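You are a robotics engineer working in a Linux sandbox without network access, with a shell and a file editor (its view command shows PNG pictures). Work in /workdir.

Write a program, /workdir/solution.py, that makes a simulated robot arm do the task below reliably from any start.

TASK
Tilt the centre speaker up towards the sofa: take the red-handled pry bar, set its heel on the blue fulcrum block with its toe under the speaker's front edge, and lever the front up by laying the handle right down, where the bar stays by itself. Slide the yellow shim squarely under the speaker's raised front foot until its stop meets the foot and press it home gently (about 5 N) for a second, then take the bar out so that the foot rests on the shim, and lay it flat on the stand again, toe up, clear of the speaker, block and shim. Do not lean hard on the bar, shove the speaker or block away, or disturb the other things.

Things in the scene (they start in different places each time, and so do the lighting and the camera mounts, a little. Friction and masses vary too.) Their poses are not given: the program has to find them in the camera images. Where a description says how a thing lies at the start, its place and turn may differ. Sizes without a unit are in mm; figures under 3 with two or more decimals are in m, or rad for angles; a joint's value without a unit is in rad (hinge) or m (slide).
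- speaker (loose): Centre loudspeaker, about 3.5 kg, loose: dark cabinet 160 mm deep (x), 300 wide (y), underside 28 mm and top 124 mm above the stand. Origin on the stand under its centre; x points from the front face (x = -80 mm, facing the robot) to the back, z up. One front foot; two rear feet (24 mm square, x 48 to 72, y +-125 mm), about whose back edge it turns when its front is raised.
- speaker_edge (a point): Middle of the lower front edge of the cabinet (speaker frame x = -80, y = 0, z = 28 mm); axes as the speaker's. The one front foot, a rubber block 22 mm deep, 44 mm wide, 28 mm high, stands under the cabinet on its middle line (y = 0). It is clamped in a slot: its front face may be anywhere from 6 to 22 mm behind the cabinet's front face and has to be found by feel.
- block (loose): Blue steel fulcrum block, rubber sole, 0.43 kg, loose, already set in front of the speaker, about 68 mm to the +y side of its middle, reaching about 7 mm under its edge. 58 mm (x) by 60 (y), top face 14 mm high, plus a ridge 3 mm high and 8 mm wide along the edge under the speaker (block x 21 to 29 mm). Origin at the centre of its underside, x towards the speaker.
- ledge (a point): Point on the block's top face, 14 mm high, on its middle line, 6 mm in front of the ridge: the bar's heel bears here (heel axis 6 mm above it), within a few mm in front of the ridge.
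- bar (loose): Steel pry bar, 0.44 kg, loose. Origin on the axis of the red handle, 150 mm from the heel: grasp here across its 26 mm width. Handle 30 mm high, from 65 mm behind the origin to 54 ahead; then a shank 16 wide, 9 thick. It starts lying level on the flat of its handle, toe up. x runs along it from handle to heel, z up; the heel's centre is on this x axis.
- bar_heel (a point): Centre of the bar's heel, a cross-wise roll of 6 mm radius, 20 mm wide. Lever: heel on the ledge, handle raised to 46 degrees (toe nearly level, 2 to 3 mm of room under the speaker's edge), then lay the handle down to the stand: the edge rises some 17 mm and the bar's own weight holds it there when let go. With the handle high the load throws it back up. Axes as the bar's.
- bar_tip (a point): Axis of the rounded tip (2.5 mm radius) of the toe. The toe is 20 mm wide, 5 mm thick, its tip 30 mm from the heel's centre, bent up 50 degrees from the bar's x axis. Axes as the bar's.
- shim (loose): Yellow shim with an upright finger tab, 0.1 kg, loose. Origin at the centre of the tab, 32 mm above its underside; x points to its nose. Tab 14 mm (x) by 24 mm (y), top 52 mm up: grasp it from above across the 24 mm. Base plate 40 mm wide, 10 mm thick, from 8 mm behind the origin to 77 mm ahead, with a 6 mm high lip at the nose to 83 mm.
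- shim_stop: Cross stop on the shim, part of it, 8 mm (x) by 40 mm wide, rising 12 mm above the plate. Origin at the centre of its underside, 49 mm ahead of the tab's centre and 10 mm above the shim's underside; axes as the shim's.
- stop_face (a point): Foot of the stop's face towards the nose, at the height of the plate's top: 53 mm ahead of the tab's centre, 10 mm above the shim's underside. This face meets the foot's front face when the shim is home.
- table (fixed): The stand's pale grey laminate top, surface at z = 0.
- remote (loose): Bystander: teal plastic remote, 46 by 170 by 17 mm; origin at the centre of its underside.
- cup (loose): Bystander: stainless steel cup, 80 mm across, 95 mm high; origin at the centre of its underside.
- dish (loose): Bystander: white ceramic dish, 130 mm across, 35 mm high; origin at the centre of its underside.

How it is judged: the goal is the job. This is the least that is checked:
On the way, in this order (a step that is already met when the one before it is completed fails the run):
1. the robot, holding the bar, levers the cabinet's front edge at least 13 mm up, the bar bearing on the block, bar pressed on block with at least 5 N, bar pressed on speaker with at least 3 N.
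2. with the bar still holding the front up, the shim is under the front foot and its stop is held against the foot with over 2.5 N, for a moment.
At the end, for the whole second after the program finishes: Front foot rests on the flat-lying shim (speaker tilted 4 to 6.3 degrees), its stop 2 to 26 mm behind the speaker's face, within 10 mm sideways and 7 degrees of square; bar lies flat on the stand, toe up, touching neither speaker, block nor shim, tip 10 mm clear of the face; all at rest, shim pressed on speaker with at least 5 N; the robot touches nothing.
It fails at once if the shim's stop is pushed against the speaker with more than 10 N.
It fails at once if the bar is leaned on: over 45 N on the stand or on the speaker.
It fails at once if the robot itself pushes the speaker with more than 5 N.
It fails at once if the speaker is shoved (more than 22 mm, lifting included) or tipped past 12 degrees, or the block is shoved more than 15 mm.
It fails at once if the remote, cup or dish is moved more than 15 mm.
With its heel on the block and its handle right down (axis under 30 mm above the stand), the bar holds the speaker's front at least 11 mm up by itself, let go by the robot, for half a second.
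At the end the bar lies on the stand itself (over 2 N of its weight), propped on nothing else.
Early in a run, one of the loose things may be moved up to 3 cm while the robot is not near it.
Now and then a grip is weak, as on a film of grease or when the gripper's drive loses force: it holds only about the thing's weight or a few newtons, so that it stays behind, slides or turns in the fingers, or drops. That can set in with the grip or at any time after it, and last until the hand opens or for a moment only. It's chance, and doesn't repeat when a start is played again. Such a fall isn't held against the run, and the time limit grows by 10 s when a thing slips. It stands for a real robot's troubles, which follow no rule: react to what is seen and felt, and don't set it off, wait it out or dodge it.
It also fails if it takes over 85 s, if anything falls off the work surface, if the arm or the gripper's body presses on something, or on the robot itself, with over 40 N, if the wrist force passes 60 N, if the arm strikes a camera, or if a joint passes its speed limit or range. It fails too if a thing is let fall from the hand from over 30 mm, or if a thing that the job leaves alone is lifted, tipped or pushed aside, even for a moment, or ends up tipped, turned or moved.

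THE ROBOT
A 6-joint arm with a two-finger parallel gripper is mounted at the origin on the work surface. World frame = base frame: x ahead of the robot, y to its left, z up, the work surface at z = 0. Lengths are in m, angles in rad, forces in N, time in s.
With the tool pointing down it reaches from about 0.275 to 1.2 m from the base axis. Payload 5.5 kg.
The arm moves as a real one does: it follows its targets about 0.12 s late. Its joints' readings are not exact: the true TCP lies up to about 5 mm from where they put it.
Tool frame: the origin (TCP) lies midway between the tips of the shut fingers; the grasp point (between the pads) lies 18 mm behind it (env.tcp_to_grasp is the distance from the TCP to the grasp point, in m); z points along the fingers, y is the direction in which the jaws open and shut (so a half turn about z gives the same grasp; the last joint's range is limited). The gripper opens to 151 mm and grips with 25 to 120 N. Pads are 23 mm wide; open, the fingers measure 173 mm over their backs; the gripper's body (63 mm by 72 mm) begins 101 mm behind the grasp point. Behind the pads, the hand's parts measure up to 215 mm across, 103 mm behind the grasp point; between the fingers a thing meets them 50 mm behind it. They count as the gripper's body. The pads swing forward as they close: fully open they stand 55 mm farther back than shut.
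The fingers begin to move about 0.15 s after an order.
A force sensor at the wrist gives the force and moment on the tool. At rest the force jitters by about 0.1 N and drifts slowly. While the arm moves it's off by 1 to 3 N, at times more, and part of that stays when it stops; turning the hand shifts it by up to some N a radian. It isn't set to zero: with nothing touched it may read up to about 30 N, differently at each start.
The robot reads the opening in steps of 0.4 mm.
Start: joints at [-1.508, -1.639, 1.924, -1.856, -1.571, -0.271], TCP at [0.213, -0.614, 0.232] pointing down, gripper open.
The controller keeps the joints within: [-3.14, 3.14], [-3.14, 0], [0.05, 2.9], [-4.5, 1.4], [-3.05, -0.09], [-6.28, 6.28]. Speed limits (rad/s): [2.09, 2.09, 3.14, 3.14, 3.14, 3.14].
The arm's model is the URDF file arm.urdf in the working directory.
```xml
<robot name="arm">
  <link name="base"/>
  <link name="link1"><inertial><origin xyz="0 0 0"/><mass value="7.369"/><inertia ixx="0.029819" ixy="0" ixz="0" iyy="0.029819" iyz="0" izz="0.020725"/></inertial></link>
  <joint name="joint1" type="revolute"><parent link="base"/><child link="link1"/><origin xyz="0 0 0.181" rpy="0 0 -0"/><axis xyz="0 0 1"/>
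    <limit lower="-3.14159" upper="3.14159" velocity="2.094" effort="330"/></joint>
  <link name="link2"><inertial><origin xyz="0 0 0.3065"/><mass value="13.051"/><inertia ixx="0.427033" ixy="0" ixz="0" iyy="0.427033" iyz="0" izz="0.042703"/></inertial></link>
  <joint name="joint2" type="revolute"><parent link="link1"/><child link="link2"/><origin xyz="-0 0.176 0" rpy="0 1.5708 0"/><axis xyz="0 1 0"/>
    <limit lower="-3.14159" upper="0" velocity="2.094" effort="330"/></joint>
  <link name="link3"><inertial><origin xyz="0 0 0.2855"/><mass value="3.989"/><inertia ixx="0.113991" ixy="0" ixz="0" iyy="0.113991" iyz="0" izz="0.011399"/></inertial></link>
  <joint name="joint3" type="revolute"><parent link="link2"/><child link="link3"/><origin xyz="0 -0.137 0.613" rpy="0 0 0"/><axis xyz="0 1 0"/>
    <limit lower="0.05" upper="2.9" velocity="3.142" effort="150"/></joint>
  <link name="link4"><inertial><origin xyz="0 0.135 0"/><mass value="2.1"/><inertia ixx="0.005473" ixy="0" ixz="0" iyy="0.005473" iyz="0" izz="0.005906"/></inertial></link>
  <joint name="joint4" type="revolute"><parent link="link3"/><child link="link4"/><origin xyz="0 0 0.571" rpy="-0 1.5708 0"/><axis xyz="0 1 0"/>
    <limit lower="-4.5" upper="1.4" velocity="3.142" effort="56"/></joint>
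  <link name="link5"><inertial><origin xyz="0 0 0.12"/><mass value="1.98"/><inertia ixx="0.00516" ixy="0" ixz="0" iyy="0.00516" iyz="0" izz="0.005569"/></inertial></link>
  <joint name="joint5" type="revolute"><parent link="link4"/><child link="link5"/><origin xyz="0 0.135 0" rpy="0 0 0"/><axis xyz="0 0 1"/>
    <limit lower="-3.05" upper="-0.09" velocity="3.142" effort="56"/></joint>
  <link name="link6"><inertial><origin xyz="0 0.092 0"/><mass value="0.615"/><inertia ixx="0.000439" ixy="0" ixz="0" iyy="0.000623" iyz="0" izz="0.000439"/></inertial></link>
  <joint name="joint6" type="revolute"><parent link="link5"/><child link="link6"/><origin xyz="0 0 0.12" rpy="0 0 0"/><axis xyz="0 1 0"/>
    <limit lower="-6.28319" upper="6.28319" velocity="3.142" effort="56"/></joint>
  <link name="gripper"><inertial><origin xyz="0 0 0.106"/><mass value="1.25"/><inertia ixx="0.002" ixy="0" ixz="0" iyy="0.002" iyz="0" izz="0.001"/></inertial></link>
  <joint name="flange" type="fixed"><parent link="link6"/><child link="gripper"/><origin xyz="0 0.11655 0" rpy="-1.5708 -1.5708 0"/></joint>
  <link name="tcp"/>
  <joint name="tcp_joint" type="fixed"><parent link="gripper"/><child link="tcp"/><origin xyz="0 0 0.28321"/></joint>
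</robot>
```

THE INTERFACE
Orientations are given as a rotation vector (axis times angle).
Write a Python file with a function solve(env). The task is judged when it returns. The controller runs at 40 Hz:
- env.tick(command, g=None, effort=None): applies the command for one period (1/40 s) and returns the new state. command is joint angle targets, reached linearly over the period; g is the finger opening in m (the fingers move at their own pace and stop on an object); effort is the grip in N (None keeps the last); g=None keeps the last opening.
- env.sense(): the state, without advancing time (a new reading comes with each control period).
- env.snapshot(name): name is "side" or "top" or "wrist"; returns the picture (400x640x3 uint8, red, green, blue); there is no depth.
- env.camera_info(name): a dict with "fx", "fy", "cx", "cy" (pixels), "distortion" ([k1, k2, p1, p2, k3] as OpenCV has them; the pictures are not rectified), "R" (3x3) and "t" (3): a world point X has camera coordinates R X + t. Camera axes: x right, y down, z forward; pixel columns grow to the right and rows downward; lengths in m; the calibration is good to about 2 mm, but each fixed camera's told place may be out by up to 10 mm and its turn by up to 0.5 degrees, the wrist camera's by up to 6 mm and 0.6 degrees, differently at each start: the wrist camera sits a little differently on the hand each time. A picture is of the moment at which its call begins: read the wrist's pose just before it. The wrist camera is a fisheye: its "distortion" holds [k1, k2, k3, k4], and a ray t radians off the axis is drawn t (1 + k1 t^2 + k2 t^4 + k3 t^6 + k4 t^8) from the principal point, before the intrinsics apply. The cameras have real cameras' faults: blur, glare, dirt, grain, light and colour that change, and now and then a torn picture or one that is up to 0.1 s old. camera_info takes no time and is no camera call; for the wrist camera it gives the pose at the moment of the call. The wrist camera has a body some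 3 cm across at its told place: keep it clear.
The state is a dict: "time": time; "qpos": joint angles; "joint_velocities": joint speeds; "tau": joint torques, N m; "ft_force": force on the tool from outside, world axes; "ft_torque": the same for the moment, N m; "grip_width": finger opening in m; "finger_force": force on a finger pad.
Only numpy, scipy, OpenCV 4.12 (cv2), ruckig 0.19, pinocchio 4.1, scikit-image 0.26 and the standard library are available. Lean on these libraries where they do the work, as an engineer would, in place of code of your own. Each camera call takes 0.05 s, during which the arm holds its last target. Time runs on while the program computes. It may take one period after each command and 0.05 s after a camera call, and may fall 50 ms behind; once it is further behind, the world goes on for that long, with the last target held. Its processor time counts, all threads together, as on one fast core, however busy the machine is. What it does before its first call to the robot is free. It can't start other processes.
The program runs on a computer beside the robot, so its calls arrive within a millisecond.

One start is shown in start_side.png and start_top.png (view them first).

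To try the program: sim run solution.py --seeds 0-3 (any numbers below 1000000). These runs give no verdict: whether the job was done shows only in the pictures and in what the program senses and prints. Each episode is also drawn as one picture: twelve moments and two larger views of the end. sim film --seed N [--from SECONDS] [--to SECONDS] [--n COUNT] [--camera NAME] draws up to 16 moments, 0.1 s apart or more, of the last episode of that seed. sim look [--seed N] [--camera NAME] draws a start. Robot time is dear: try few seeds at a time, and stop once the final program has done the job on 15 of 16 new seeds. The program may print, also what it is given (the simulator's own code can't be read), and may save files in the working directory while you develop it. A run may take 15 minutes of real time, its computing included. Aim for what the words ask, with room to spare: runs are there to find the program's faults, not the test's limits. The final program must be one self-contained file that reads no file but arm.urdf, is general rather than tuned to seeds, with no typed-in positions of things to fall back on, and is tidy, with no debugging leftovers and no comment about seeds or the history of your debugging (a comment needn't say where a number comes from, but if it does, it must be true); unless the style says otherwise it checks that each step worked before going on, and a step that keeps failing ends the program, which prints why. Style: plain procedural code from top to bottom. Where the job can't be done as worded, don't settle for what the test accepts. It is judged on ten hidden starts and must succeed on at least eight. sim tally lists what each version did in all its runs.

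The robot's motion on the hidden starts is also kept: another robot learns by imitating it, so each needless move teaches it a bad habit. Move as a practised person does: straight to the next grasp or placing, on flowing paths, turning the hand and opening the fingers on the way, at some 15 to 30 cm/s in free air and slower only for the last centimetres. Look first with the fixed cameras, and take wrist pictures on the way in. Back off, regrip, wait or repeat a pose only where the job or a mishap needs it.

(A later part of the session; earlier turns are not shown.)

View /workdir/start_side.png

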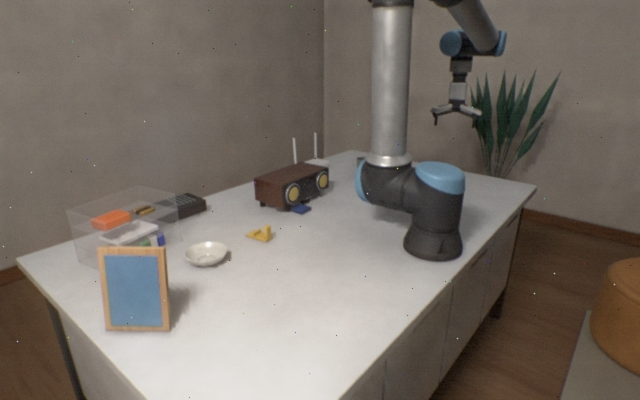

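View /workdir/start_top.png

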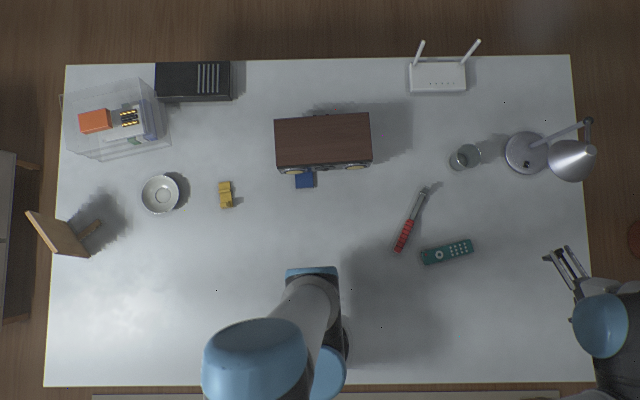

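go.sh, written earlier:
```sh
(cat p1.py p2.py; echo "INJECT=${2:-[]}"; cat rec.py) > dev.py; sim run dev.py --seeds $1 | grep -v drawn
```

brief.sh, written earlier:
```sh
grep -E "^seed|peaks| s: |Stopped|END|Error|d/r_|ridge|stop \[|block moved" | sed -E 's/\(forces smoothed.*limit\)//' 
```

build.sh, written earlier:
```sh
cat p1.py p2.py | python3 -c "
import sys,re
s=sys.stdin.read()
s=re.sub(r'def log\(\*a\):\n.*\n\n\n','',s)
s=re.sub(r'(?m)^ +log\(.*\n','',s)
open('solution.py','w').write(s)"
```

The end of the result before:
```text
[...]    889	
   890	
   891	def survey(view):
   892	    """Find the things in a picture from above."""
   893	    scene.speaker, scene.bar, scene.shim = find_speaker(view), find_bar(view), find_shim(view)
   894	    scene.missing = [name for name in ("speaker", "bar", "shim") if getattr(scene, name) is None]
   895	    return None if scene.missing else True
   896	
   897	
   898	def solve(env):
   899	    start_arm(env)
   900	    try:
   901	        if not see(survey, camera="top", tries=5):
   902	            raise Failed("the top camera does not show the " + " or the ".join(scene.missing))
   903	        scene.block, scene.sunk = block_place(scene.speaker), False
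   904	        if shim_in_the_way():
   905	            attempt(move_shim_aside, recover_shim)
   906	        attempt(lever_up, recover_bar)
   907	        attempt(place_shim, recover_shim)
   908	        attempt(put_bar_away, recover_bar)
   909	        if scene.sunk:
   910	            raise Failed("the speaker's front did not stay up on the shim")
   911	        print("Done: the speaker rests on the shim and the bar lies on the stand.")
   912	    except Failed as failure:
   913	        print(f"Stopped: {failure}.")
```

```bash
cd /workdir && cat p1.py
```

```bash
cd /workdir && cat p2.py | head -c 29000
```

```bash
cd /workdir && cat p2.py | tail -c +29001; cat build.sh go.sh brief.sh rec.py; sim tally
```

```text
"""Lever the speaker's front up with the pry bar, shim its front foot and put the bar down.

Poses are [x, y, z, yaw, pitch] in m and rad; a positive pitch lowers a thing's +x end.
"""
import itertools
from collections import deque
from types import SimpleNamespace

import cv2
import numpy as np
import pinocchio as pin
from scipy.ndimage import gaussian_filter1d, map_coordinates

cv2.setNumThreads(1)
DT = 1 / 40
MODEL = pin.buildModelFromUrdf("arm.urdf")
DATA = MODEL.createData()
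TCP = MODEL.getFrameId("tcp")
GRASP_DEPTH = .018
REST_PITCH = -.023  # of the bar with its heel on the block and its handle on the stand

# Shapes as boxes (low corner, high corner). The bar's frame is at its heel, the shim's
# on its underside below the tab, the block's and the speaker's on the stand.
HANDLE = np.array([[[-215, -12, -3], [-96, 12, 3]], [[-211, -6, -13], [-100, 6, 13]]]) / 1000
SHIM_BODY = np.array([[[-8, -20, 0], [77, 20, 10]], [[77, -20, 0], [83, 20, 6]],
                      [[45, -20, 10], [53, 20, 22]], [[-7, -12, 10], [7, 12, 52]]]) / 1000
BLOCK = np.array([[[-29, -30, 9], [29, 30, 14]]]) / 1000
SPEAKER_TOP = np.array([[[-72, -150, 123.9], [80, 150, 124]]]) / 1000  # the wood, behind the black front

# Weights on white-balanced red, green and blue that make each thing stand out, and its hue:
# the direction of (log red/green, log green/blue).
RED = SimpleNamespace(weights=(1, -.7, -.3), hue=np.radians(0))
YELLOW = SimpleNamespace(weights=(.5, .5, -1), hue=np.radians(75))
BLUE = SimpleNamespace(weights=(-.7, -.3, 1), hue=np.radians(-123))
BROWN = SimpleNamespace(weights=(1, -.5, -.5), hue=np.radians(26))
DARK = SimpleNamespace(weights=(-.3, -.4, -.3))

# How each thing is held. A grip is the grasp point in the thing's frame and the hand's tilt; aim is
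# the grip wanted. The fingertips clear the thing at clearance above it; its colour lies between ends.
BARE = (0., 0., 0., 0.)
BAR = SimpleNamespace(name="bar", aim=(-.150, 0., .0135, -.15), effort=60, width=.026, clearance=.033,
                      colour=RED, ends=(-.215, -.096), line_height=0., front=.022)
SHIM = SimpleNamespace(name="shim", aim=(0., 0., .051, -.2), effort=50, width=.024, clearance=.034,
                       colour=YELLOW, ends=(-.019, .083), line_height=.006, front=.083)


class Mishap(Exception):
    """A step went wrong and may be tried again."""


class Failed(Exception):
    """The job cannot go on."""


# ---------------------------------------------------------------- geometry

def rotation(pose):
    return pin.rpy.rpyToMatrix(0., float(pose[4]), float(pose[3]))


def shifted(pose, x=0., y=0., z=0., pitch=0.):
    """The pose moved along its own axes and then pitched."""
    return pose + np.r_[rotation(pose) @ [x, y, z], 0, pitch]


def relative(frame, pose):
    """The pose as seen from the frame (for small differences of yaw)."""
    return np.r_[rotation(frame).T @ (pose[:3] - frame[:3]), pose[3:] - frame[3:]]


# ---------------------------------------------------------------- vision

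def make_view(info, picture, hand=None, opening=None):
    """A picture together with its camera, the colour of the stand and the hand's state."""
    image = cv2.medianBlur(picture, 3)
    pixels = image[60:260:6, 120:520:6].reshape(-1, 3)
    light = pixels.sum(1)
    white = np.maximum(np.median(pixels[light >= np.median(light)], axis=0), 1).astype(np.float32)
    turn = np.array(info["R"])
    return SimpleNamespace(
        image=image, white=white, R=turn, eye=-turn.T @ info["t"], distortion=np.array(info["distortion"]),
        on_wrist=len(info["distortion"]) == 4, hand=hand, opening=opening,
        K=np.array([[info["fx"], 0, info["cx"]], [0, info["fy"], info["cy"]], [0, 0, 1]]))


def project(view, points):
    lens = cv2.fisheye if view.on_wrist else cv2
    local = ((points - view.eye) @ view.R.T).reshape(-1, 1, 3)
    pixels = lens.projectPoints(local, np.zeros(3), np.zeros(3), view.K, view.distortion)[0]
    return pixels.reshape(points.shape[:-1] + (2,))


def back_project(view, pixels, height):
    lens = cv2.fisheye if view.on_wrist else cv2
    flat = lens.undistortPoints(pixels.reshape(-1, 1, 2).astype(float), view.K, view.distortion)
    rays = np.c_[flat[:, 0], np.ones(len(flat))] @ view.R
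    return view.eye + rays * (height - view.eye[2]) / np.minimum(rays[:, 2:], -1e-3)


def sample(view, pixels):
    """White-balanced colours at the pixels; NaN outside the picture."""
    where = [pixels[..., 1], pixels[..., 0]]
    return np.stack([map_coordinates(view.image[..., k], where, float, order=1, cval=np.nan)
                     for k in range(3)], axis=-1) / view.white


def purity(colours, colour):
    """How strongly white-balanced colours have this hue, however bright they are."""
    logs = np.log(colours + .03)
    red, yellow = logs[..., 0] - logs[..., 1], logs[..., 1] - logs[..., 2]
    cos, sin = float(np.cos(colour.hue)), float(np.sin(colour.hue))
    return red * cos + yellow * sin - 1.3 * np.abs(red * sin - yellow * cos)


def behind_fingers(view, points):
    """Which points the hand itself hides in a wrist picture."""
    if not view.on_wrist:
        return np.zeros(len(points), bool)
    eye, rays = (view.eye - view.hand[:3]) @ rotation(view.hand), (points - view.eye) @ rotation(view.hand)
    x, y, _ = (eye + rays * (-GRASP_DEPTH - eye[2]) / rays[:, 2:]).T
    outside = np.abs(y) - view.opening / 2
    return (x < -.07) | ((x < .015) & (outside > -.004) & (outside < .055))


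def find_patch(view, colour, height, size, near=None, within=np.inf):
    """The patch of a colour that best matches a size: its pose (+x away from the robot) and outline.

    Glare and dirt wash colours out, so ever weaker ones are tried until a patch matches well.
    """
    stride = 2 if view.on_wrist else 1
    strength = purity(cv2.blur(view.image, (3, 3))[::stride, ::stride] / view.white, colour)
    best, lowest = None, 1.
    for level in (.3, .2, .13, .085, .055, .035, .02, .01):
        mask = cv2.morphologyEx((strength > level).astype(np.uint8), cv2.MORPH_CLOSE, np.ones((3, 3)))
        mask = cv2.morphologyEx(mask, cv2.MORPH_OPEN, np.ones((3, 3)))
        mask = cv2.morphologyEx(mask, cv2.MORPH_CLOSE, np.ones((5, 5)))
        for contour in cv2.findContours(mask, cv2.RETR_LIST, cv2.CHAIN_APPROX_NONE)[0]:
            if cv2.contourArea(contour) < 60:
                continue
            outline = back_project(view, contour * stride, height)[:, :2].astype(np.float32)
            centre, sides, angle = cv2.minAreaRect(outline)
            if (sides[0] > sides[1]) != (size[0] > size[1]):
                sides, angle = sides[::-1], angle + 90
            sides = np.maximum(sides, 1e-3)
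            misfit = np.abs(np.log(sides / size)).sum() + 1 - cv2.contourArea(outline) / sides.prod() + .015 / level ** .7
            in_reach = centre[0] > .15 and .275 < np.hypot(*centre) < .9
            if in_reach and misfit < lowest and (near is None or np.hypot(*(centre - near[:2])) < within):
                yaw = np.radians((angle + 90) % 180 - 90)
                best, lowest = (np.array([*centre, 0, yaw, 0]), outline), misfit
        if lowest < .3:
            break
    return best


def silhouette(boxes, eye):
    """Points on the outline of the boxes as seen from the eye, with their outward normals."""
    points, tangents = [], []
    for (low, high), axis in itertools.product(boxes, range(3)):
        length = high[axis] - low[axis]
        if length < .005:
            continue
        count = int(np.clip(length / .003, 3, 24))
        spans = [[low[k], high[k]] for k in range(3)]
        spans[axis] = np.linspace(low[axis] + .002, high[axis] - .002, count)
        points += itertools.product(*spans)
        tangents += [np.eye(3)[axis]] * (4 * count)
    points = np.array(points)
    normals = np.cross(tangents, points - eye)
    normals /= np.linalg.norm(normals, axis=1, keepdims=True)
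    hits = []
    for side in (-1, 1):
        spans = (boxes - eye) / (points + side * 3e-4 * normals - eye + 1e-12)[:, None, None]
        hits.append((spans.min(2).max(2) < spans.max(2).min(2)).any(1))
    keep = hits[0] != hits[1]
    return points[keep], (normals * np.where(hits[0], 1, -1)[:, None])[keep]


def fit_outline(view, boxes, colour, pose, leeway, reaches=(.012, .005, .003), visible=None):
    """Fit a shape's outline to the edges of its colour.

    leeway is how far the pose may be off forwards, sideways, upwards, in yaw and in pitch; visible
    picks the points of the shape to use. Returns the pose and the share of the outline that lies on an edge.
    """
    start, leeway, change, share = pose, np.array(leeway), np.zeros(5), 0.
    level = rotation(np.r_[pose[:4], 0])
    for reach in reaches:
        turn = rotation(pose)
        points, normals = silhouette(boxes, turn.T @ (view.eye - pose[:3]))
        world = points @ turn.T + pose[:3]
        used = visible(points) if visible else ~behind_fingers(view, world)
        if used.sum() < 10:
            return start, 0.
        world, normals = world[used], normals[used] @ turn.T
        centre = project(view, world)
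        across = (project(view, world + .001 * normals) - centre) * 1000
        pixel = 1 / np.median(np.linalg.norm(across, axis=1))
        steps = np.arange(-reach - 2 * pixel, reach + 2.1 * pixel, pixel / 2)
        profiles = sample(view, centre[:, None] + across[:, None] * steps[:, None]) @ colour.weights
        fall = np.nan_to_num(-gaussian_filter1d(profiles, 2.5, order=1, mode="nearest"))
        peak, rows = fall[:, 1:-1].argmax(1) + 1, np.arange(len(world))
        before, top, after = fall[rows, peak - 1], fall[rows, peak], fall[rows, peak + 1]
        good = (top > max(.002, .25 * np.percentile(top, 70))) & (top > before) & (top > after)
        if good.sum() < 10:
            return start, 0.
        offset = steps[peak] + pixel / 4 * (before - after) / np.minimum(before - 2 * top + after, -1e-9)
        arms, normals = world[good] - pose[:3], normals[good]
        slopes = np.c_[normals @ level, np.cross(arms, normals) @ np.c_[[0, 0, 1], turn[:, 1]]] * leeway / pixel
        wanted = offset[good] / pixel + slopes @ change
        weights = np.ones(len(wanted))
        for _ in range(8):
            change = np.linalg.solve(slopes.T * weights @ slopes + np.eye(5), slopes.T * weights @ wanted)
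            misfit = wanted - slopes @ change
            weights = 1 / (1 + (misfit / 1.2) ** 2)
        pose = start + np.r_[level @ (change * leeway)[:3], (change * leeway)[3:]]
        share = (np.abs(misfit) < 1.6).sum() / len(world)
    return pose, share


def find_ends(view, pose, thing):
    """How far ahead of where the pose puts them the thing's colour begins and ends along its middle line."""
    along = np.arange(thing.ends[0] - .02, thing.ends[1] + .02, .0005)
    points = np.stack([along, 0 * along, 0 * along + thing.line_height], axis=1) + [[[0, y, 0]] for y in (-.003, 0, .003)]
    colours = np.nan_to_num(sample(view, project(view, points @ rotation(pose).T + pose[:3]))).mean(0)
    halves = np.array_split(gaussian_filter1d(purity(colours, thing.colour), 2), 2)
    inside = np.flatnonzero(np.concatenate([half > max(.04, .5 * np.percentile(half, 70)) for half in halves]))
    return along[inside[[0, -1]]] - thing.ends if len(inside) else np.full(2, np.inf)


def fit_bar(view, guess, leeway):
    """The bar's fitted pose, if its handle is really there."""
    pose, share = fit_outline(view, HANDLE, RED, guess, leeway)
    if view.on_wrist:
        back, front = find_ends(view, pose, BAR)
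        back_hidden = behind_fingers(view, shifted(pose, BAR.ends[0])[None, :3])[0]
        if abs(front) > .005 or back < -.007 or (back > .007 and not back_hidden):
            return None
    return pose if share > .6 else None


def patch_pose(view, thing, height, size, near):
    """A first guess at a thing's pose, going by the front end of its patch, which the fingers do not hide."""
    patch = find_patch(view, thing.colour, height, size, None if near is None else shifted(near, np.mean(thing.ends)), .07)
    if patch is None:
        return None
    centre, outline = patch
    return shifted(centre, ((outline - centre[:2]) @ rotation(centre)[:2, 0]).max() - thing.ends[1] + .001)


def find_bar(view, near=None):
    """The bar, lying level."""
    for guess in (patch_pose(view, BAR, .018, (.119, .026), near), near):
        pose = None if guess is None else fit_bar(view, np.r_[guess[:2], .015, guess[3], 0], (.01, .01, 0, .1, 0))
        if pose is not None:
            return pose
    return None


def find_shim(view, near=None):
    for guess in (patch_pose(view, SHIM, .01, (.093, .042), near), near):
        if guess is not None:
            pose, share = fit_outline(view, SHIM_BODY, YELLOW, guess, (.01, .01, 0, .1, 0))
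            if share > .6 and not (view.on_wrist and abs(find_ends(view, pose, SHIM)[1]) > .007):
                return pose
    return None


def find_shim_tail(view, near):
    """The shim from its back part only, for when its nose is under the speaker."""
    pose, share = fit_outline(view, SHIM_BODY, YELLOW, near, (.01, .005, 0, .05, 0), (.025, .008, .003),
                              lambda p: p[:, 0] < .035)
    return pose if share > .6 else None


def find_block(view, near):
    """The block, from its front part only: the rest is mirrored in the speaker's face."""
    patch = find_patch(view, BLUE, .014, (.058, .057), near, .06)
    if patch is not None:
        outline = (patch[1] - near[:2]) @ rotation(near)[:2, :2]
        front = outline[:, 0].min()
        sides = outline[outline[:, 0] < front + .025, 1]
        near = shifted(near, front + .031, (sides.min() + sides.max()) / 2)
    pose, share = fit_outline(view, BLOCK, BLUE, near, (.01, .01, 0, .05, 0), (.015, .006, .003), lambda p: p[:, 0] < 0)
    return pose if share > .6 else None


def find_speaker(view):
    patch = find_patch(view, BROWN, .124, (.152, .3))
    if patch is None:
        return None
    pose, share = fit_outline(view, SPEAKER_TOP, BROWN, patch[0], (.01, .01, 0, .1, 0), (.016, .008, .005))
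    return pose if share > .5 else None


def find_fingertips(view):
    """How far from their known place the wrist camera sees the fingertips, along the hand's axes."""
    inner, outer = view.opening / 2 + .0005, view.opening / 2 + .0101
    back = .08 - np.sqrt(.08 ** 2 - view.opening ** 2 / 4)  # the pads swing on 80 mm links
    pads = np.array([[[0, inner, back], [.0115, outer, back + .001]], [[0, -outer, back], [.0115, -inner, back + .001]]])
    known = shifted(view.hand, z=-GRASP_DEPTH)
    seen, share = fit_outline(view, pads, DARK, known, (.005, .005, 0, 0, 0), (.009, .004, .002),
                              lambda p: p[:, 0] > .001)
    return relative(known, seen)[:3] if share > .5 else None


def find_speaker_front(view, speaker, tilt):
    """The speaker from the front of its top. Returns its pose as if it stood level, and how
    much higher its top looks than it would at the given tilt."""
    guess = shifted(shifted(speaker, .072, pitch=tilt), -.072)
    pose, share = fit_outline(view, SPEAKER_TOP, BROWN, guess, (.01, .01, .005, .05, 0), (.025, .012, .005, .003),
                              lambda p: p[:, 0] < -.03)
    if share < .5:
        return None
    pivot = shifted(pose, .072)
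    return shifted(np.r_[pivot[:2], 0, pivot[3], 0], -.072), pivot[2]
```

```text


# ---------------------------------------------------------------- motion

SMOOTHING = np.hanning(18)[1:-1] / np.hanning(18).sum()
LAG = .33           # from a queued point until the arm is there
OPEN = .042
BUMP = 35           # N: more than any step needs
COMPLIANCE = .0003  # m/s of yielding per N
SENSOR_HEIGHT = .382  # of the point the moments are taken about, above the grasp point
DOWN = np.diag([1., -1., -1.])
arm = SimpleNamespace()


def hand_pose(joints):
    """The pose of the grasp point; at zero pitch the fingers point down and the camera is ahead."""
    pin.framesForwardKinematics(MODEL, DATA, np.asarray(joints))
    tool = DATA.oMf[TCP]
    turn = tool.rotation
    return np.r_[tool.translation - GRASP_DEPTH * turn[:, 2],
                 np.arctan2(turn[1, 0], turn[0, 0]), -np.arcsin(turn[2, 0])]


def solve_joints(hand, joints):
    target = pin.SE3(rotation(hand) @ DOWN, shifted(hand, z=-GRASP_DEPTH)[:3])
    for _ in range(2):
        pin.framesForwardKinematics(MODEL, DATA, joints)
        error = pin.log6(DATA.oMf[TCP].actInv(target)).vector
        joints = joints + np.linalg.solve(pin.computeFrameJacobian(MODEL, DATA, joints, TCP), error)
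    return joints


def start_arm(env):
    arm.env, arm.state = env, env.sense()
    arm.joints = np.array(arm.state["qpos"])
    arm.path, arm.trail = deque(), deque(maxlen=len(SMOOTHING))
    arm.loads = deque([np.r_[arm.state["ft_force"], arm.state["ft_torque"]]], maxlen=8)
    arm.empty = load()
    arm.opening = arm.effort = arm.holding = arm.ends = arm.camera_error = None
    halt()


def halt():
    """Drop the queue and stay where the hand is."""
    arm.path.clear()
    arm.trail.extend([measured()] * len(SMOOTHING))
    arm.give = np.zeros(5)


def brake():
    """Drop the queue and let the hand run out smoothly, keeping what it has yielded."""
    arm.path.clear()
    arm.trail.extend([hand + arm.give for hand in arm.trail])
    arm.give = np.zeros(5)


def commanded():
    return SMOOTHING @ np.array(arm.trail) + arm.give


def step():
    """One control period along the queued path, whose corners a moving average rounds off."""
    arm.trail.append(arm.path.popleft() if arm.path else arm.trail[-1])
    arm.joints = solve_joints(commanded(), arm.joints)
    arm.state = arm.env.tick(arm.joints, g=arm.opening, effort=arm.effort)
    arm.loads.append(np.r_[arm.state["ft_force"], arm.state["ft_torque"]])
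    if arm.holding and arm.state["grip_width"] < .012:
        name, arm.holding = arm.holding.name, None
        raise Mishap(f"the {name} slipped out of the fingers")
    if arm.holding and arm.needs_firm_grip and arm.state["finger_force"] < .6 * arm.effort:
        raise Mishap(f"the grip on the {arm.holding.name} slackened")
    before, now = (np.linalg.norm((arm.loads[k] - arm.empty)[:3]) for k in (-2, -1))
    if now > BUMP >= before:
        halt()
        raise Mishap("the hand bumped into something")


def load(samples=1):
    """Force and moment at the wrist, averaged over the latest readings."""
    return np.mean(list(arm.loads)[-samples:], axis=0)


def held_pose(hand, grip):
    return shifted(shifted(hand, pitch=-grip[3]), *(-np.array(grip[:3])))


def planned(grip=BARE):
    return held_pose(arm.path[-1] if arm.path else arm.trail[-1], grip)


def measured(grip=BARE):
    return held_pose(hand_pose(arm.state["qpos"]), grip)


def queue(target, grip, speed, turn_speed=1.):
    """Queue a straight move of the thing that is, or will be, held with this grip."""
    start = planned(grip)
    change = target - start
    travel = max(np.linalg.norm(change[:3]), np.linalg.norm((shifted(target, *grip) - planned())[:3]))
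    count = int(np.ceil(max(travel / speed, np.abs(change[3:]).max() / turn_speed) / DT))
    arm.path.extend(shifted(start + change * (k + 1) / count, *grip) for k in range(count))


def advance(duration):
    for _ in range(round(duration / DT)):
        step()


def run(extra=0.):
    """Follow the queue to its end, and for some extra time."""
    advance(len(arm.path) * DT + extra)


def feel(target, grip, speed, touched):
    """Go on from the queued moves slowly towards the target until touched(change of load) holds.

    Returns the load without contact, or None if nothing was met.
    """
    slow_from = len(arm.path) + round(.4 / DT)
    queue(target, grip, speed)
    zero = load(2)
    for tick in range(len(arm.path) + round(LAG / DT)):
        step()
        if touched((load() - zero) / (3 if tick <= slow_from else 1)):  # the sensor is noisier at speed
            halt()
            return zero
        if tick == slow_from:
            zero = load(2)
    return None


def comply(frame, wanted, zero, axes=(1, 1, 1)):
    """Yield along the frame's axes so that the force on the hand tends to the wanted one; returns that force."""
    force = (load(2) - zero)[:3] @ rotation(frame)
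    arm.give[:3] = np.clip(arm.give[:3] + rotation(frame) @ ((force - wanted) * axes) * COMPLIANCE * DT, -.007, .007)
    return force


def push(change, frame):
    """How hard something pushes the hand back along the frame's x axis at the level of the stand.

    Taken from the moment, which is far less noisy than the force.
    """
    return change[3:] @ rotation(frame)[:, 1] / shifted(measured(), z=SENSOR_HEIGHT)[2]


def look(camera="wrist"):
    info = arm.env.camera_info(camera)
    state = arm.env.sense()
    view = make_view(info, arm.env.snapshot(camera), hand_pose(state["qpos"]), state["grip_width"])
    if view.on_wrist and arm.camera_error is not None:
        view.eye -= rotation(view.hand) @ arm.camera_error
    return view


def see(find, view=None, camera="wrist", tries=3):
    """What find makes of a picture, taking a fresh one if that is nothing."""
    found = find(view or look(camera))
    for _ in range(tries - 1):
        if found is None:
            advance(.075)
            found = find(look(camera))
    return found


# ---------------------------------------------------------------- handling

scene = SimpleNamespace()


def raised(pose, height):
    return pose + [0, 0, height, 0, 0]


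def calibrate(view):
    """Correct the wrist camera's told place, once, from where it sees the fingertips."""
    if arm.camera_error is None:
        arm.camera_error = find_fingertips(view)
        if arm.camera_error is None:
            return False
        view.eye -= rotation(view.hand) @ arm.camera_error
    return True


def pick(thing, pose, find, upright=False):
    """Reach for the thing, correct its pose from a picture on the way down, and grip it."""
    arm.opening, thing.grip = OPEN, thing.aim[:3] + (0. if upright else thing.aim[3],)
    above = shifted(shifted(pose, z=thing.clearance + .075), *thing.grip)
    middle = (planned() + above) / 2
    if np.linalg.norm((above - planned())[:2]) > .4 and np.hypot(*middle[:2]) < .43:
        middle[:2] *= .43 / np.hypot(*middle[:2])  # swing round the robot's base
        queue(middle, BARE, .3)
    if np.linalg.norm((above - planned())[:2]) > .12:
        queue(above, BARE, .3)
    queue(shifted(pose, z=thing.clearance + .03), thing.grip, .15)
    run(.2)
    pose = see(lambda view: find(view, pose) if calibrate(view) else None)
    if pose is None:
        raise Mishap(f"the {thing.name} is not where it was seen")
    queue(shifted(pose, z=thing.clearance), thing.grip, .12)
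    queue(pose, thing.grip, .1)
    run(.2)
    arm.opening, arm.effort = thing.width + .002, thing.effort
    run(.15)
    for squeeze in np.linspace(0, 1, 9):
        arm.opening = thing.width + .002 - .007 * squeeze
        arm.give[2] = .0006 * np.clip(2 * squeeze - .6, 0, 1)  # the pads swing down as they squeeze
        step()
        if arm.state["grip_width"] > thing.width + .006:
            arm.empty = load(2)
    arm.opening = 0.
    run(.15)
    brake()
    if thing is BAR and thing.width < arm.state["grip_width"] < .031 and arm.state["finger_force"] > .8 * thing.effort:
        find_again(find)
        raise Failed("the bar has fallen on its side")
    if not thing.width - .008 < arm.state["grip_width"] < thing.width:
        raise Mishap(f"the fingers did not close on the {thing.name} as they should")
    arm.holding, arm.needs_firm_grip = thing, True
    view = look()
    shift = find_ends(view, held_pose(view.hand, thing.grip), thing)
    log("held", shift * 1000)
    if np.abs(shift).max() < .015 and np.ptp(shift) < .007:
        thing.grip = (thing.grip[0] - shift[1],) + thing.grip[1:]
    arm.ends = find_ends(view, held_pose(view.hand, thing.grip), thing)
    return pose


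def check_grip(view):
    """Raise a mishap if this picture and another show the held thing shifted in the fingers."""
    def in_place(view):
        shift = find_ends(view, held_pose(view.hand, arm.holding.grip), arm.holding) - arm.ends
        log("ends", shift * 1000)
        return True if (np.abs(shift) < (.006, .0045)).all() else None

    if not see(in_place, view, tries=2):
        raise Mishap(f"the {arm.holding.name} has shifted in the fingers")


def release():
    arm.holding, arm.opening = None, OPEN
    for _ in range(40):
        step()
        if arm.state["grip_width"] > OPEN - .006:
            return
    raise Failed("the fingers do not open")


def carry(thing, height, target):
    """Lift the thing, make sure that it came along, and queue a move round the speaker's corner."""
    start = planned(thing.grip)
    queue(np.r_[start[:2], height, start[3:]], thing.grip, .12)
    here, there = relative(scene.speaker, start), relative(scene.speaker, target)
    lift_time = len(arm.path) * DT
    if here[0] > max(there[0], -.11 - thing.front):
        corner = shifted(scene.speaker, there[0], np.clip(here[1], -.24, .24), height)
        turned = np.clip((abs(here[1]) - .24) / abs(here[1] - there[1]), 0, 1)
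        queue(np.r_[corner[:3], start[3:] + turned * (target - start)[3:]], thing.grip, .25)
    queue(target, thing.grip, .25)
    advance(lift_time + .225)
    check_grip(look())


def set_down(thing, pose):
    """Lower the thing until it lies on the stand at the pose, and let go."""
    feel(raised(pose, -.005), thing.grip, .018, lambda change: change[2] > 5)
    log("set down at", planned(thing.grip)[2] - pose[2])
    if planned(thing.grip)[2] > pose[2] + .006:  # it sags, so ease the grip and let it turn level
        arm.opening, arm.needs_firm_grip = thing.width - .0005, False
        run(.25)
        feel(raised(pose, -.002), thing.grip, .02, lambda change: change[2] > 6)
        log("set down at", planned(thing.grip)[2] - pose[2])
    release()


def find_again(find):
    """After a mishap: let go, rise and look; if need be from higher up, and then from the side."""
    release()
    queue(shifted(planned(), z=.075), BARE, .15)
    run(LAG)
    pose = find(look())
    x, y = relative(scene.speaker, planned())[:2]
    for side in (y, y - np.copysign(.11, y)):
        if pose is None:
            queue(shifted(scene.speaker, min(x, -.24), side, .22, .15), BARE, .25)
            run(LAG)
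            pose = see(find)
    return pose


def attempt(job, recover):
    """Do a job, recovering from mishaps, and give up if they keep coming."""
    for tries in range(8):
        try:
            if tries:
                arm.needs_firm_grip = False
                brake()
                recover()
            return job()
        except Mishap as mishap:
            print(f"{arm.state['time']:.1f} s: {mishap}")
            reason = mishap
    raise Failed(f"{job.__name__} keeps failing: {reason}")


# ---------------------------------------------------------------- the bar

HEEL_HEIGHT, LEDGE, LANDING, CLEAR = .020, .0155, -.023, -.075  # in the block's frame
INSERT_PITCH, WITHDRAW_PITCH = np.radians(46), np.radians(27)
TOE_ADVANCE = .03  # m per radian that the toe would slide under the speaker as the handle leaves the stand


def on_block(x, z, pitch):
    return shifted(scene.block, x, 0, z, pitch)


def lies_clear(heel):
    return relative(scene.block, heel)[0] < CLEAR + .014


def over_block(heel):
    return not lies_clear(heel) and abs(relative(scene.block, heel)[1]) < .045


def locate_bar(view, near=None):
    """The bar, lying on the stand or with its heel on the block and its handle at any height."""
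    if near is not None and near[4] > .05:
        return fit_bar(view, near, (.01, .005, 0, .05, .05))
    pose = find_bar(view, near)
    if pose is not None:
        on_top = over_block(pose) and relative(scene.block, pose)[0] > -.03
        return np.r_[pose[:2], HEEL_HEIGHT, pose[3], REST_PITCH] if on_top else pose
    if near is None:
        for pitch in np.arange(.8, .1, -.15):
            pose = locate_bar(view, on_block(.005, HEEL_HEIGHT, pitch))
            if pose is not None and pose[4] > .05 and -.02 < relative(scene.block, pose)[0] < .025:
                return pose
    return None


def swing(pitch, wanted, retreat=0.):
    """Turn the bar about its heel, yielding so that the force on the hand stays near the wanted one.

    The heel is drawn back by retreat per radian meanwhile.
    """
    arm.needs_firm_grip = False  # the block carries the heel, and the bar may turn in the fingers
    heel = planned(BAR.grip)
    slide = -retreat * (pitch - heel[4]) * rotation(scene.block)[:, 0]
    queue(np.r_[heel[:3] + slide, heel[3], pitch], BAR.grip, .2, .45)
    while arm.path:
        comply(scene.block, wanted, arm.empty, (not retreat, 1, 1))
        step()
    brake()


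def draw_back(pitch, retreat=0.):
    """With the heel on the block: take the load off the toe and queue its move out from under the speaker."""
    heel = planned(BAR.grip)
    if relative(scene.block, heel)[0] > -.01 and heel[4] < pitch - .05:
        swing(pitch, (-1, 0, -1.5), retreat)
    heel = planned(BAR.grip)
    queue(raised(heel, .0015), BAR.grip, .02)
    back = on_block(LANDING - .01, heel[2] + .003, heel[4])
    if relative(scene.block, heel)[0] > LANDING - .01:
        queue(back, BAR.grip, .08)


def seat_heel():
    """Set the heel on the block and slide it up to the ridge, the toe going under the speaker."""
    queue(on_block(LANDING - .012, HEEL_HEIGHT + .025, INSERT_PITCH), BAR.grip, .2, .8)
    queue(on_block(LANDING, HEEL_HEIGHT + .011, INSERT_PITCH), BAR.grip, .06)
    run()
    check_grip(look())
    if feel(on_block(LANDING, HEEL_HEIGHT - .008, INSERT_PITCH), BAR.grip, .015, lambda change: change[2] > 2.5) is None:
        raise Mishap("the heel did not meet the block")
    height = planned(BAR.grip)[2] + .0009
    log("touch", relative(scene.block, planned(BAR.grip)))
    if height > HEEL_HEIGHT + .009:
        raise Mishap("the heel met the block too early, so the bar has sagged in the fingers")
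    queue(on_block(LANDING, height, INSERT_PITCH), BAR.grip, .012)
    queue(on_block(LEDGE - .016, height, INSERT_PITCH), BAR.grip, .035)
    advance(.35)
    feel(on_block(LEDGE + .014, height, INSERT_PITCH), BAR.grip, .018, lambda change: push(change, scene.block) > 2)
    heel = planned(BAR.grip)
    log("ridge", relative(scene.block, heel))
    if abs(relative(scene.block, heel)[0] - LEDGE) > .012:
        raise Mishap("the heel did not come to the ridge")
    return np.r_[heel[:2], HEEL_HEIGHT, heel[3], REST_PITCH]


def bring_bar():
    """Carry the bar to just beside the block, from where the camera sees the block past the toe."""
    bar, shim = (relative(scene.block, pose)[1] for pose in (planned(BAR.grip), scene.shim))
    side = np.copysign(.055, bar if abs(bar) > .04 else -shim)
    height = .076 if min(bar, side) - .07 < shim < max(bar, side) + .07 else .05
    carry(BAR, height, shifted(scene.block, -.055, side, max(height, .06)))
    run(.4)
    view = look()
    check_grip(view)
    block = see(lambda view: find_block(view, scene.block), view)
    if block is None:
        raise Mishap("the block cannot be made out")
    log("block", block, relative(scene.block, block))
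    scene.speaker[:2] += (block - scene.block)[:2]
    scene.block = block


def lever_up():
    """Take the bar, lever the speaker up and leave the handle lying on the stand."""
    bar = pick(BAR, scene.bar, locate_bar)
    log("bar", bar, "cam", arm.camera_error)
    if bar[2] < HEEL_HEIGHT:
        bring_bar()
    else:
        draw_back(INSERT_PITCH)
        arm.needs_firm_grip = True
    resting = seat_heel()
    swing(.08, (-5, 0, 1.5))
    heel = planned(BAR.grip)
    down = np.arcsin((.0175 - heel[2]) / .15)  # brings the middle of the handle to its resting height
    queue(np.r_[heel[:4], down + .018], BAR.grip, .2, .3)
    if feel(np.r_[heel[:4], down - .04], BAR.grip, .0045, lambda change: change[2] > 3.5) is None:
        raise Mishap("the handle did not come down on the stand")
    heel = planned(BAR.grip)
    log("down", relative(scene.block, heel), down)
    release()
    queue(shifted(heel, z=.085), BAR.grip, .2)
    run(.1)
    scene.bar = see(lambda view: locate_bar(view, resting))
    log("rests", scene.bar is not None and relative(scene.block, scene.bar))
    if scene.bar is None or np.linalg.norm(scene.bar[:2] - resting[:2]) > .008:
        raise Mishap("the bar did not stay down on the ledge")


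def put_bar_away():
    """Raise the handle so that the foot settles on the shim, draw the bar out and lay it down."""
    if lies_clear(scene.bar):
        return
    bar = pick(BAR, scene.bar, locate_bar, upright=True)  # keeps the wrist away from the base
    log("bar", relative(scene.block, bar))
    draw_back(WITHDRAW_PITCH, TOE_ADVANCE)
    run()
    view = look()
    seen = find_speaker_front(view, scene.speaker, SHIMMED_TILT)
    log("resting", seen and (relative(scene.speaker, seen[0]), seen[1] - scene.top_height))
    scene.sunk = seen is not None and seen[1] < scene.top_height - .009
    arm.needs_firm_grip = True
    check_grip(view)
    queue(on_block(CLEAR, .028, 0), BAR.grip, .18, .8)
    set_down(BAR, on_block(CLEAR, .015, 0))
    queue(raised(planned(), .08), BARE, .2)
    run(LAG)
    bar = see(lambda view: find_bar(view, on_block(CLEAR, .015, 0)))
    log("laid", bar is not None and relative(scene.block, bar))
    if bar is None or not lies_clear(bar):
        raise Mishap("the bar does not lie clear of the block")


def recover_bar():
    if arm.holding:
        heel = planned(BAR.grip)
        if over_block(heel):
            draw_back(INSERT_PITCH)
            heel = on_block(CLEAR, 0, 0)
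        queue(np.r_[heel[:2], .036, heel[3], 0], BAR.grip, .1, .6)
        set_down(BAR, np.r_[heel[:2], .015, heel[3], 0])
    scene.bar = find_again(locate_bar)
    if scene.bar is None:
        raise Failed("the bar cannot be found")


# ---------------------------------------------------------------- the shim

LIFTED_TILT, SHIMMED_TILT = .125, .087
STAGING, SETTING, NEAREST_HOME, FARTHEST_HOME = -.19, -.172, -.136, -.104  # of the tab in the speaker's frame
PRESS = 5


def before_foot(x, z):
    return shifted(scene.speaker, x, 0, z)


def under_speaker(shim):
    x, y = relative(scene.speaker, shim)[:2]
    return x > SETTING + .008 and abs(y) < .03


def locate_shim(view, near=None):
    guess = scene.shim if near is None else near
    pose = find_shim_tail(view, guess) if under_speaker(guess) else None
    return find_shim(view, near) if pose is None else pose


def bring_shim(tilt, side=0.):
    """Carry the shim to the front of the speaker's middle, measure the speaker and set the shim on the stand."""
    height = .045 if abs(relative(scene.speaker, planned(SHIM.grip))[1]) > .03 else .018
    carry(SHIM, height, shifted(scene.speaker, STAGING, side, height))
    queue(shifted(scene.speaker, STAGING + .005, side, .018), SHIM.grip, .1)
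    run(.25)
    view = look()
    check_grip(view)
    seen = see(lambda view: find_speaker_front(view, scene.speaker, tilt), view)
    if seen is None:
        raise Mishap("the speaker cannot be made out")
    log("speaker", relative(scene.speaker, seen[0]), seen[1])
    scene.speaker, scene.top_height = seen
    x = SETTING if tilt else STAGING
    queue(shifted(scene.speaker, x, side, .007), SHIM.grip, .05)
    feel(shifted(scene.speaker, x, side, -.006), SHIM.grip, .009, lambda change: change[2] > 2)
    log("touch", relative(scene.speaker, planned(SHIM.grip)))
    if abs(planned(SHIM.grip)[2]) > .003:
        raise Mishap("the shim does not sit flat on the stand")


def shim_in_the_way():
    """Whether the shim lies where the bar's handle and the fingers will come down."""
    ends = [relative(scene.block, shifted(scene.shim, x)) for x in (0, .08)]
    return any(x > -.3 and -.055 < y < .09 for x, y, *_ in ends)


def move_shim_aside():
    """Put the shim down near where it will be needed."""
    pick(SHIM, scene.shim, locate_shim)
    bring_shim(0, -.015)
    scene.block = block_place(scene.speaker)
    leave_shim()


def leave_shim():
    scene.shim = planned(SHIM.grip) * [1, 1, 0, 1, 0]
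    release()
    queue(shifted(planned(), z=.055), BARE, .15)


def press_home(zero):
    """Hold the shim's stop against the foot for a good second."""
    held = 0.
    for _ in range(round(3 / DT)):
        force = comply(scene.speaker, (-PRESS, 0, 1), zero)
        held += DT * (-force[0] > PRESS - 1)
        if held >= 1.1:
            return
        if np.linalg.norm(arm.give) > .002:
            break
        step()
    raise Mishap("the shim gives way instead of pressing on the foot")


def place_shim():
    """Take the shim, slide it under the raised foot and press it home."""
    shim = pick(SHIM, scene.shim, locate_shim)
    log("shim", shim)
    if not under_speaker(shim):
        bring_shim(LIFTED_TILT)
    height = planned(SHIM.grip)[2] + .0006
    start = min(relative(scene.speaker, planned(SHIM.grip))[0] - .003 * under_speaker(shim), FARTHEST_HOME)
    queue(before_foot(start, height), SHIM.grip, .012, .2)
    queue(before_foot(max(start, NEAREST_HOME), height), SHIM.grip, .045)
    for _ in range(max(len(arm.path), round(.4 / DT))):
        step()
        if (arm.empty - load(2))[:3] @ rotation(scene.speaker)[:, 0] > 7:
            halt()
            raise Mishap("the shim does not go under the foot")
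    zero = feel(before_foot(FARTHEST_HOME, height), SHIM.grip, .005, lambda change: push(change, scene.speaker) > .7)
    if zero is None:
        raise Mishap("the shim's stop did not meet the foot")
    log("stop", relative(scene.speaker, planned(SHIM.grip)))
    press_home(zero)
    log("pressed", arm.give)
    brake()
    leave_shim()


def recover_shim():
    shim = planned(SHIM.grip)
    if arm.holding and not under_speaker(shim):
        if abs(relative(scene.speaker, shim)[1]) < .13:  # not on top of the bar
            shim = before_foot(min(relative(scene.speaker, shim)[0], SETTING), shim[2])
            queue(shim, SHIM.grip, .15)
        queue(np.r_[shim[:2], min(shim[2], .022), shim[3:]], SHIM.grip, .08)
        set_down(SHIM, np.r_[shim[:2], 0, shim[3], 0])
    scene.shim = np.r_[shim[:2], 0, shim[3], 0]
    scene.shim = find_again(locate_shim)
    if scene.shim is None:
        raise Failed("the shim cannot be found standing on its base")


# ---------------------------------------------------------------- the job

def block_place(speaker):
    """Where the block is said to have been set; the wrist camera measures it later."""
    return shifted(speaker, -.102, .068)


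def survey(view):
    """Find the things in a picture from above."""
    scene.speaker, scene.bar, scene.shim = find_speaker(view), find_bar(view), find_shim(view)
    scene.missing = [name for name in ("speaker", "bar", "shim") if getattr(scene, name) is None]
    return None if scene.missing else True


def log(*a):
    print("  %.2f" % arm.state["time"], *a)


def solve(env):
    start_arm(env)
    try:
        if not see(survey, camera="top", tries=5):
            raise Failed("the top camera does not show the " + " or the ".join(scene.missing))
        scene.block, scene.sunk = block_place(scene.speaker), False
        if shim_in_the_way():
            attempt(move_shim_aside, recover_shim)
        attempt(lever_up, recover_bar)
        attempt(place_shim, recover_shim)
        attempt(put_bar_away, recover_bar)
        if scene.sunk:
            raise Failed("the speaker's front did not stay up on the shim")
        print("Done: the speaker rests on the shim and the bar lies on the stand.")
    except Failed as failure:
        print(f"Stopped: {failure}.")
```

```text
cat p1.py p2.py | python3 -c "
import sys,re
s=sys.stdin.read()
s=re.sub(r'def log\(\*a\):\n.*\n\n\n','',s)
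s=re.sub(r'(?m)^ +log\(.*\n','',s)
open('solution.py','w').write(s)"
(cat p1.py p2.py; echo "INJECT=${2:-[]}"; cat rec.py) > dev.py; sim run dev.py --seeds $1 | grep -v drawn
grep -E "^seed|peaks| s: |Stopped|END|Error|d/r_|ridge|stop \[|block moved" | sed -E 's/\(forces smoothed.*limit\)//' 


_solve = solve
def solve(env):
    import pickle, traceback, time, zlib
    np.set_printoptions(precision=4, suppress=True, linewidth=170)
    log, pics, infos = [], [], {}
    inj = dict(n=0, t=0, held=False)
    class Rec:
        tcp_to_grasp = env.tcp_to_grasp
        def sense(self): return env.sense()
        def camera_info(self, n):
            infos[n] = env.camera_info(n); return infos[n]
        def snapshot(self, n):
            s = env.sense(); im = env.snapshot(n); pics.append((n, infos[n], s, im)); return im
        def tick(self, q, g=None, effort=None):
            now = arm.state['time']
            if arm.holding and not inj['held']: inj['n'] += 1; inj['t'] = now
            inj['held'] = bool(arm.holding)
            for n, delay, dur, w in INJECT:
                if arm.holding and n == inj['n'] and delay < now - inj['t'] < delay + dur: g = arm.holding.width + w
            s = env.tick(q, g=g, effort=effort); log.append((q, s)); return s
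    try:
        _solve(Rec())
        t_end = arm.state['time']
        halt(); arm.holding = None
        queue(shifted(scene.speaker, -.185, 0, .12, -.2), BARE, .25); run(.6)
        v = look(); sp = find_speaker_front(v, scene.speaker, .087)
        sh = fit_outline(v, SHIM_BODY, YELLOW, scene.shim, (.01, .01, 0, .1, 0), (.012, .005, .003), lambda p: p[:, 0] < .045)
        r = relative(sp[0], sh[0]); b = find_block(v, scene.block); print('block moved', b is not None and relative(scene.block, b)[[0, 1, 3]])
        print('END %.1fs stop behind face %.1f side %.1f yaw %.1f deg (fit %.2f) top dz %.1f; speaker moved since' % (t_end, r[0] * 1e3 + 133, r[1] * 1e3, np.degrees(r[3]), sh[1], sp[1] * 1e3), relative(scene.speaker, sp[0])[[0, 1, 3]])
    except Exception:
        print(traceback.format_exc())
    finally:
        name = 'd/r_%04d.pkl' % (zlib.crc32(np.asarray(infos['top']['t']).tobytes()) % 10000)
        pickle.dump((log, pics, getattr(arm, 'camera_error', None)), open(name, 'wb')); print(name)
versions 1-4: 5 runs
version 5, dev.py: 1 runs, on seeds 2; peak wrist force 38 N, highest fall 0 mm, largest shift of a thing to be left alone 12 mm
version 6, dev.py: 2 runs, on seeds 1-2; peak wrist force 40 N, highest fall 0 mm, largest shift of a thing to be left alone 12 mm
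version 7, dev.py: 4 runs, on seeds 2-5; peak wrist force 22 N, highest fall 2 mm, largest shift of a thing to be left alone 10 mm
version 8, dev.py: 1 runs, on seeds 6; peak wrist force 7 N, highest fall 16 mm, largest shift of a thing to be left alone 0 mm
version 9, dev.py: 1 runs, on seeds 7; peak wrist force 51 N, highest fall 23 mm, largest shift of a thing to be left alone 4 mm
version 10, dev.py: 1 runs, on seeds 7; peak wrist force 19 N, highest fall 0 mm, largest shift of a thing to be left alone 11 mm
version 11, dev.py: 1 runs, on seeds 6; peak wrist force 20 N, highest fall 16 mm, largest shift of a thing to be left alone 71 mm
version 12, dev.py: 1 runs, on seeds 139; peak wrist force 39 N, highest fall 15 mm, largest shift of a thing to be left alone 230 mm
version 13, dev.py: 6 runs, on seeds 100,116-117,126,139,143; peak wrist force 36 N, highest fall 0 mm, largest shift of a thing to be left alone 12 mm
version 14, dev.py: 1 runs, on seeds 117; peak wrist force 19 N, highest fall 0 mm, largest shift of a thing to be left alone 11 mm
version 15, dev.py: 1 runs, on seeds 8; peak wrist force 20 N, highest fall 28 mm, largest shift of a thing to be left alone 12 mm
version 16, dev.py: 1 runs, on seeds 9; peak wrist force 25 N, highest fall 6 mm, largest shift of a thing to be left alone 16 mm
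The program as it stands hasn't run.
```

```bash
cd /workdir && cat ed.py && awk 'length>120{print FILENAME":"FNR": "$0}' p1.py p2.py; grep -n "REST_PITCH\|\.front\|line_height" p1.py p2.py
```

```text
def edit(f,*pairs):
    s=open(f).read()
    for a,b in zip(pairs[::2],pairs[1::2]):
        assert s.count(a)==1,(s.count(a),a)
        s=s.replace(a,b)
    open(f,'w').write(s)
p1.py:145:             misfit = np.abs(np.log(sides / size)).sum() + 1 - cv2.contourArea(outline) / sides.prod() + .015 / level ** .7
p1.py:222:     points = np.stack([along, 0 * along, 0 * along + thing.line_height], axis=1) + [[[0, y, 0]] for y in (-.003, 0, .003)]
p1.py:242:     patch = find_patch(view, thing.colour, height, size, None if near is None else shifted(near, np.mean(thing.ends)), .07)
p1.py:298:     pads = np.array([[[0, inner, back], [.0115, outer, back + .001]], [[0, -outer, back], [.0115, -inner, back + .001]]])
p2.py:374:     if feel(on_block(LANDING, HEEL_HEIGHT - .008, INSERT_PITCH), BAR.grip, .015, lambda change: change[2] > 2.5) is None:
p1.py:20:REST_PITCH = -.023  # of the bar with its heel on the block and its handle on the stand
p1.py:42:                      colour=RED, ends=(-.215, -.096), line_height=0., front=.022)
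p1.py:44:                       colour=YELLOW, ends=(-.019, .083), line_height=.006, front=.083)
p1.py:222:    points = np.stack([along, 0 * along, 0 * along + thing.line_height], axis=1) + [[[0, y, 0]] for y in (-.003, 0, .003)]
p2.py:255:    if here[0] > max(there[0], -.11 - thing.front):
p2.py:332:        return np.r_[pose[:2], HEEL_HEIGHT, pose[3], REST_PITCH] if on_top else pose
p2.py:388:    return np.r_[heel[:2], HEEL_HEIGHT, heel[3], REST_PITCH]
```

```bash
cd /workdir && cat > e99.py <<'EOF'
from ed import edit
edit('p1.py',
"REST_PITCH = -.023  # of the bar with its heel on the block and its handle on the stand\n", "",
"GRASP_DEPTH = .018\n", "GRASP_DEPTH = .018  # from the TCP back to the grasp point\n",
"""# the grip wanted. The fingertips clear the thing at clearance above it; its colour lies between ends.
""", """# the grip wanted. The fingertips clear the thing at clearance above it, and it reaches forward to front.
# Its colour lies between ends, on a line at line_height.
""",
'''"""The pose as seen from the frame (for small differences of yaw)."""''', '''"""The pose as seen from a level frame."""''',
"""            misfit = np.abs(np.log(sides / size)).sum() + 1 - cv2.contourArea(outline) / sides.prod() + .015 / level ** .7
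""", """            unfilled = 1 - cv2.contourArea(outline) / sides.prod()
            misfit = np.abs(np.log(sides / size)).sum() + unfilled + .015 / level ** .7
""",
"""    points = np.stack([along, 0 * along, 0 * along + thing.line_height], axis=1) + [[[0, y, 0]] for y in (-.003, 0, .003)]
""", """    points = np.outer(along, [1, 0, 0]) + [[[0, y, thing.line_height]] for y in (-.003, 0, .003)]
""",
"""    patch = find_patch(view, thing.colour, height, size, None if near is None else shifted(near, np.mean(thing.ends)), .07)
""", """    middle = None if near is None else shifted(near, np.mean(thing.ends))
    patch = find_patch(view, thing.colour, height, size, middle, .07)
""",
"""    pads = np.array([[[0, inner, back], [.0115, outer, back + .001]], [[0, -outer, back], [.0115, -inner, back + .001]]])
""", """    pads = np.array([[[0, inner, back], [.0115, outer, back + .001]],
                     [[0, -outer, back], [.0115, -inner, back + .001]]])
""")
edit('p2.py',
"    arm.opening = arm.effort = arm.holding = arm.ends = arm.camera_error = None\n",
"    arm.opening = arm.effort = arm.holding = arm.ends = arm.camera_error = None\n    arm.needs_firm_grip = False\n",
"(abs(here[1]) - .24) / abs(here[1] - there[1]), 0, 1)", "(abs(here[1]) - .24) / max(abs(here[1] - there[1]), .01), 0, 1)",
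"INSERT_PITCH, WITHDRAW_PITCH = np.radians(46), np.radians(27)\n",
"INSERT_PITCH, WITHDRAW_PITCH = np.radians(46), np.radians(27)\nREST_PITCH = -.023  # with the heel on the block and the handle on the stand\n",
"""    if feel(on_block(LANDING, HEEL_HEIGHT - .008, INSERT_PITCH), BAR.grip, .015, lambda change: change[2] > 2.5) is None:
""", """    lowest = on_block(LANDING, HEEL_HEIGHT - .008, INSERT_PITCH)
    if feel(lowest, BAR.grip, .015, lambda change: change[2] > 2.5) is None:
""",
"""    bar = pick(BAR, scene.bar, locate_bar, upright=True)  # keeps the wrist away from the base
    log("bar", relative(scene.block, bar))
""", """    pick(BAR, scene.bar, locate_bar, upright=True)  # keeps the wrist away from the base
    log("bar", relative(scene.block, planned(BAR.grip)))
""")
EOF
python3 e99.py && bash build.sh && bash go.sh 200-203 > o.txt; bash brief.sh < o.txt
```

```text
seed 200: ran (42.95 s)
  peaks : {'wrist_N': 23.29, 'joint_speed': 0.41}
    3.6 s: the bar is not where it was seen
      11.78 ridge [ 0.0127 -0.      0.0236 -0.      0.8032]
    21.8 s: the shim does not sit flat on the stand
      31.07 stop [-0.1244  0.0001  0.0012  0.      0.0003]
    block moved [-0.009  -0.0009 -0.0275]
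    END 40.3s stop behind face 10.3 side 1.2 yaw -0.8 deg (fit 0.94) top dz -3.2; speaker moved since [-0.0001 -0.0001 -0.0049]
    d/r_2873.pkl
seed 201: ran (36.43 s)
  peaks : {'wrist_N': 19.58, 'joint_speed': 0.45}
      10.78 ridge [0.0132 0.     0.0238 0.0001 0.8032]
      24.85 stop [-0.1188  0.      0.0012 -0.      0.0002]
    block moved [-0.0057 -0.0004 -0.0244]
    END 33.8s stop behind face 17.7 side 1.9 yaw -0.8 deg (fit 0.94) top dz -3.2; speaker moved since [-0.0022 -0.0013 -0.0028]
    d/r_4400.pkl
seed 202: ran (46.78 s)
  peaks : {'wrist_N': 19.75, 'joint_speed': 0.38}
      10.78 ridge [0.0131 0.0001 0.0229 0.0001 0.8033]
    18.9 s: the grip on the shim slackened
    27.7 s: the grip on the shim slackened
      35.15 stop [-0.117   0.      0.0011 -0.0001  0.0003]
    block moved [-0.0023 -0.0011  0.0099]
    END 44.1s stop behind face 16.2 side 0.7 yaw -0.4 deg (fit 0.94) top dz -3.2; speaker moved since [ 0.0003  0.0003 -0.0037]
    d/r_5415.pkl
seed 203: ran (43.03 s)
  peaks : {'wrist_N': 20.06, 'joint_speed': 0.41}
      18.23 ridge [0.0144 0.     0.024  0.0001 0.8033]
      31.07 stop [-0.1178  0.      0.0012 -0.      0.0003]
    block moved [ 0.0031 -0.0011 -0.0002]
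    END 40.4s stop behind face 18.1 side 1.1 yaw 3.1 deg (fit 0.95) top dz -6.4; speaker moved since [ 0.0002 -0.0006 -0.0072]
    d/r_8751.pkl
```

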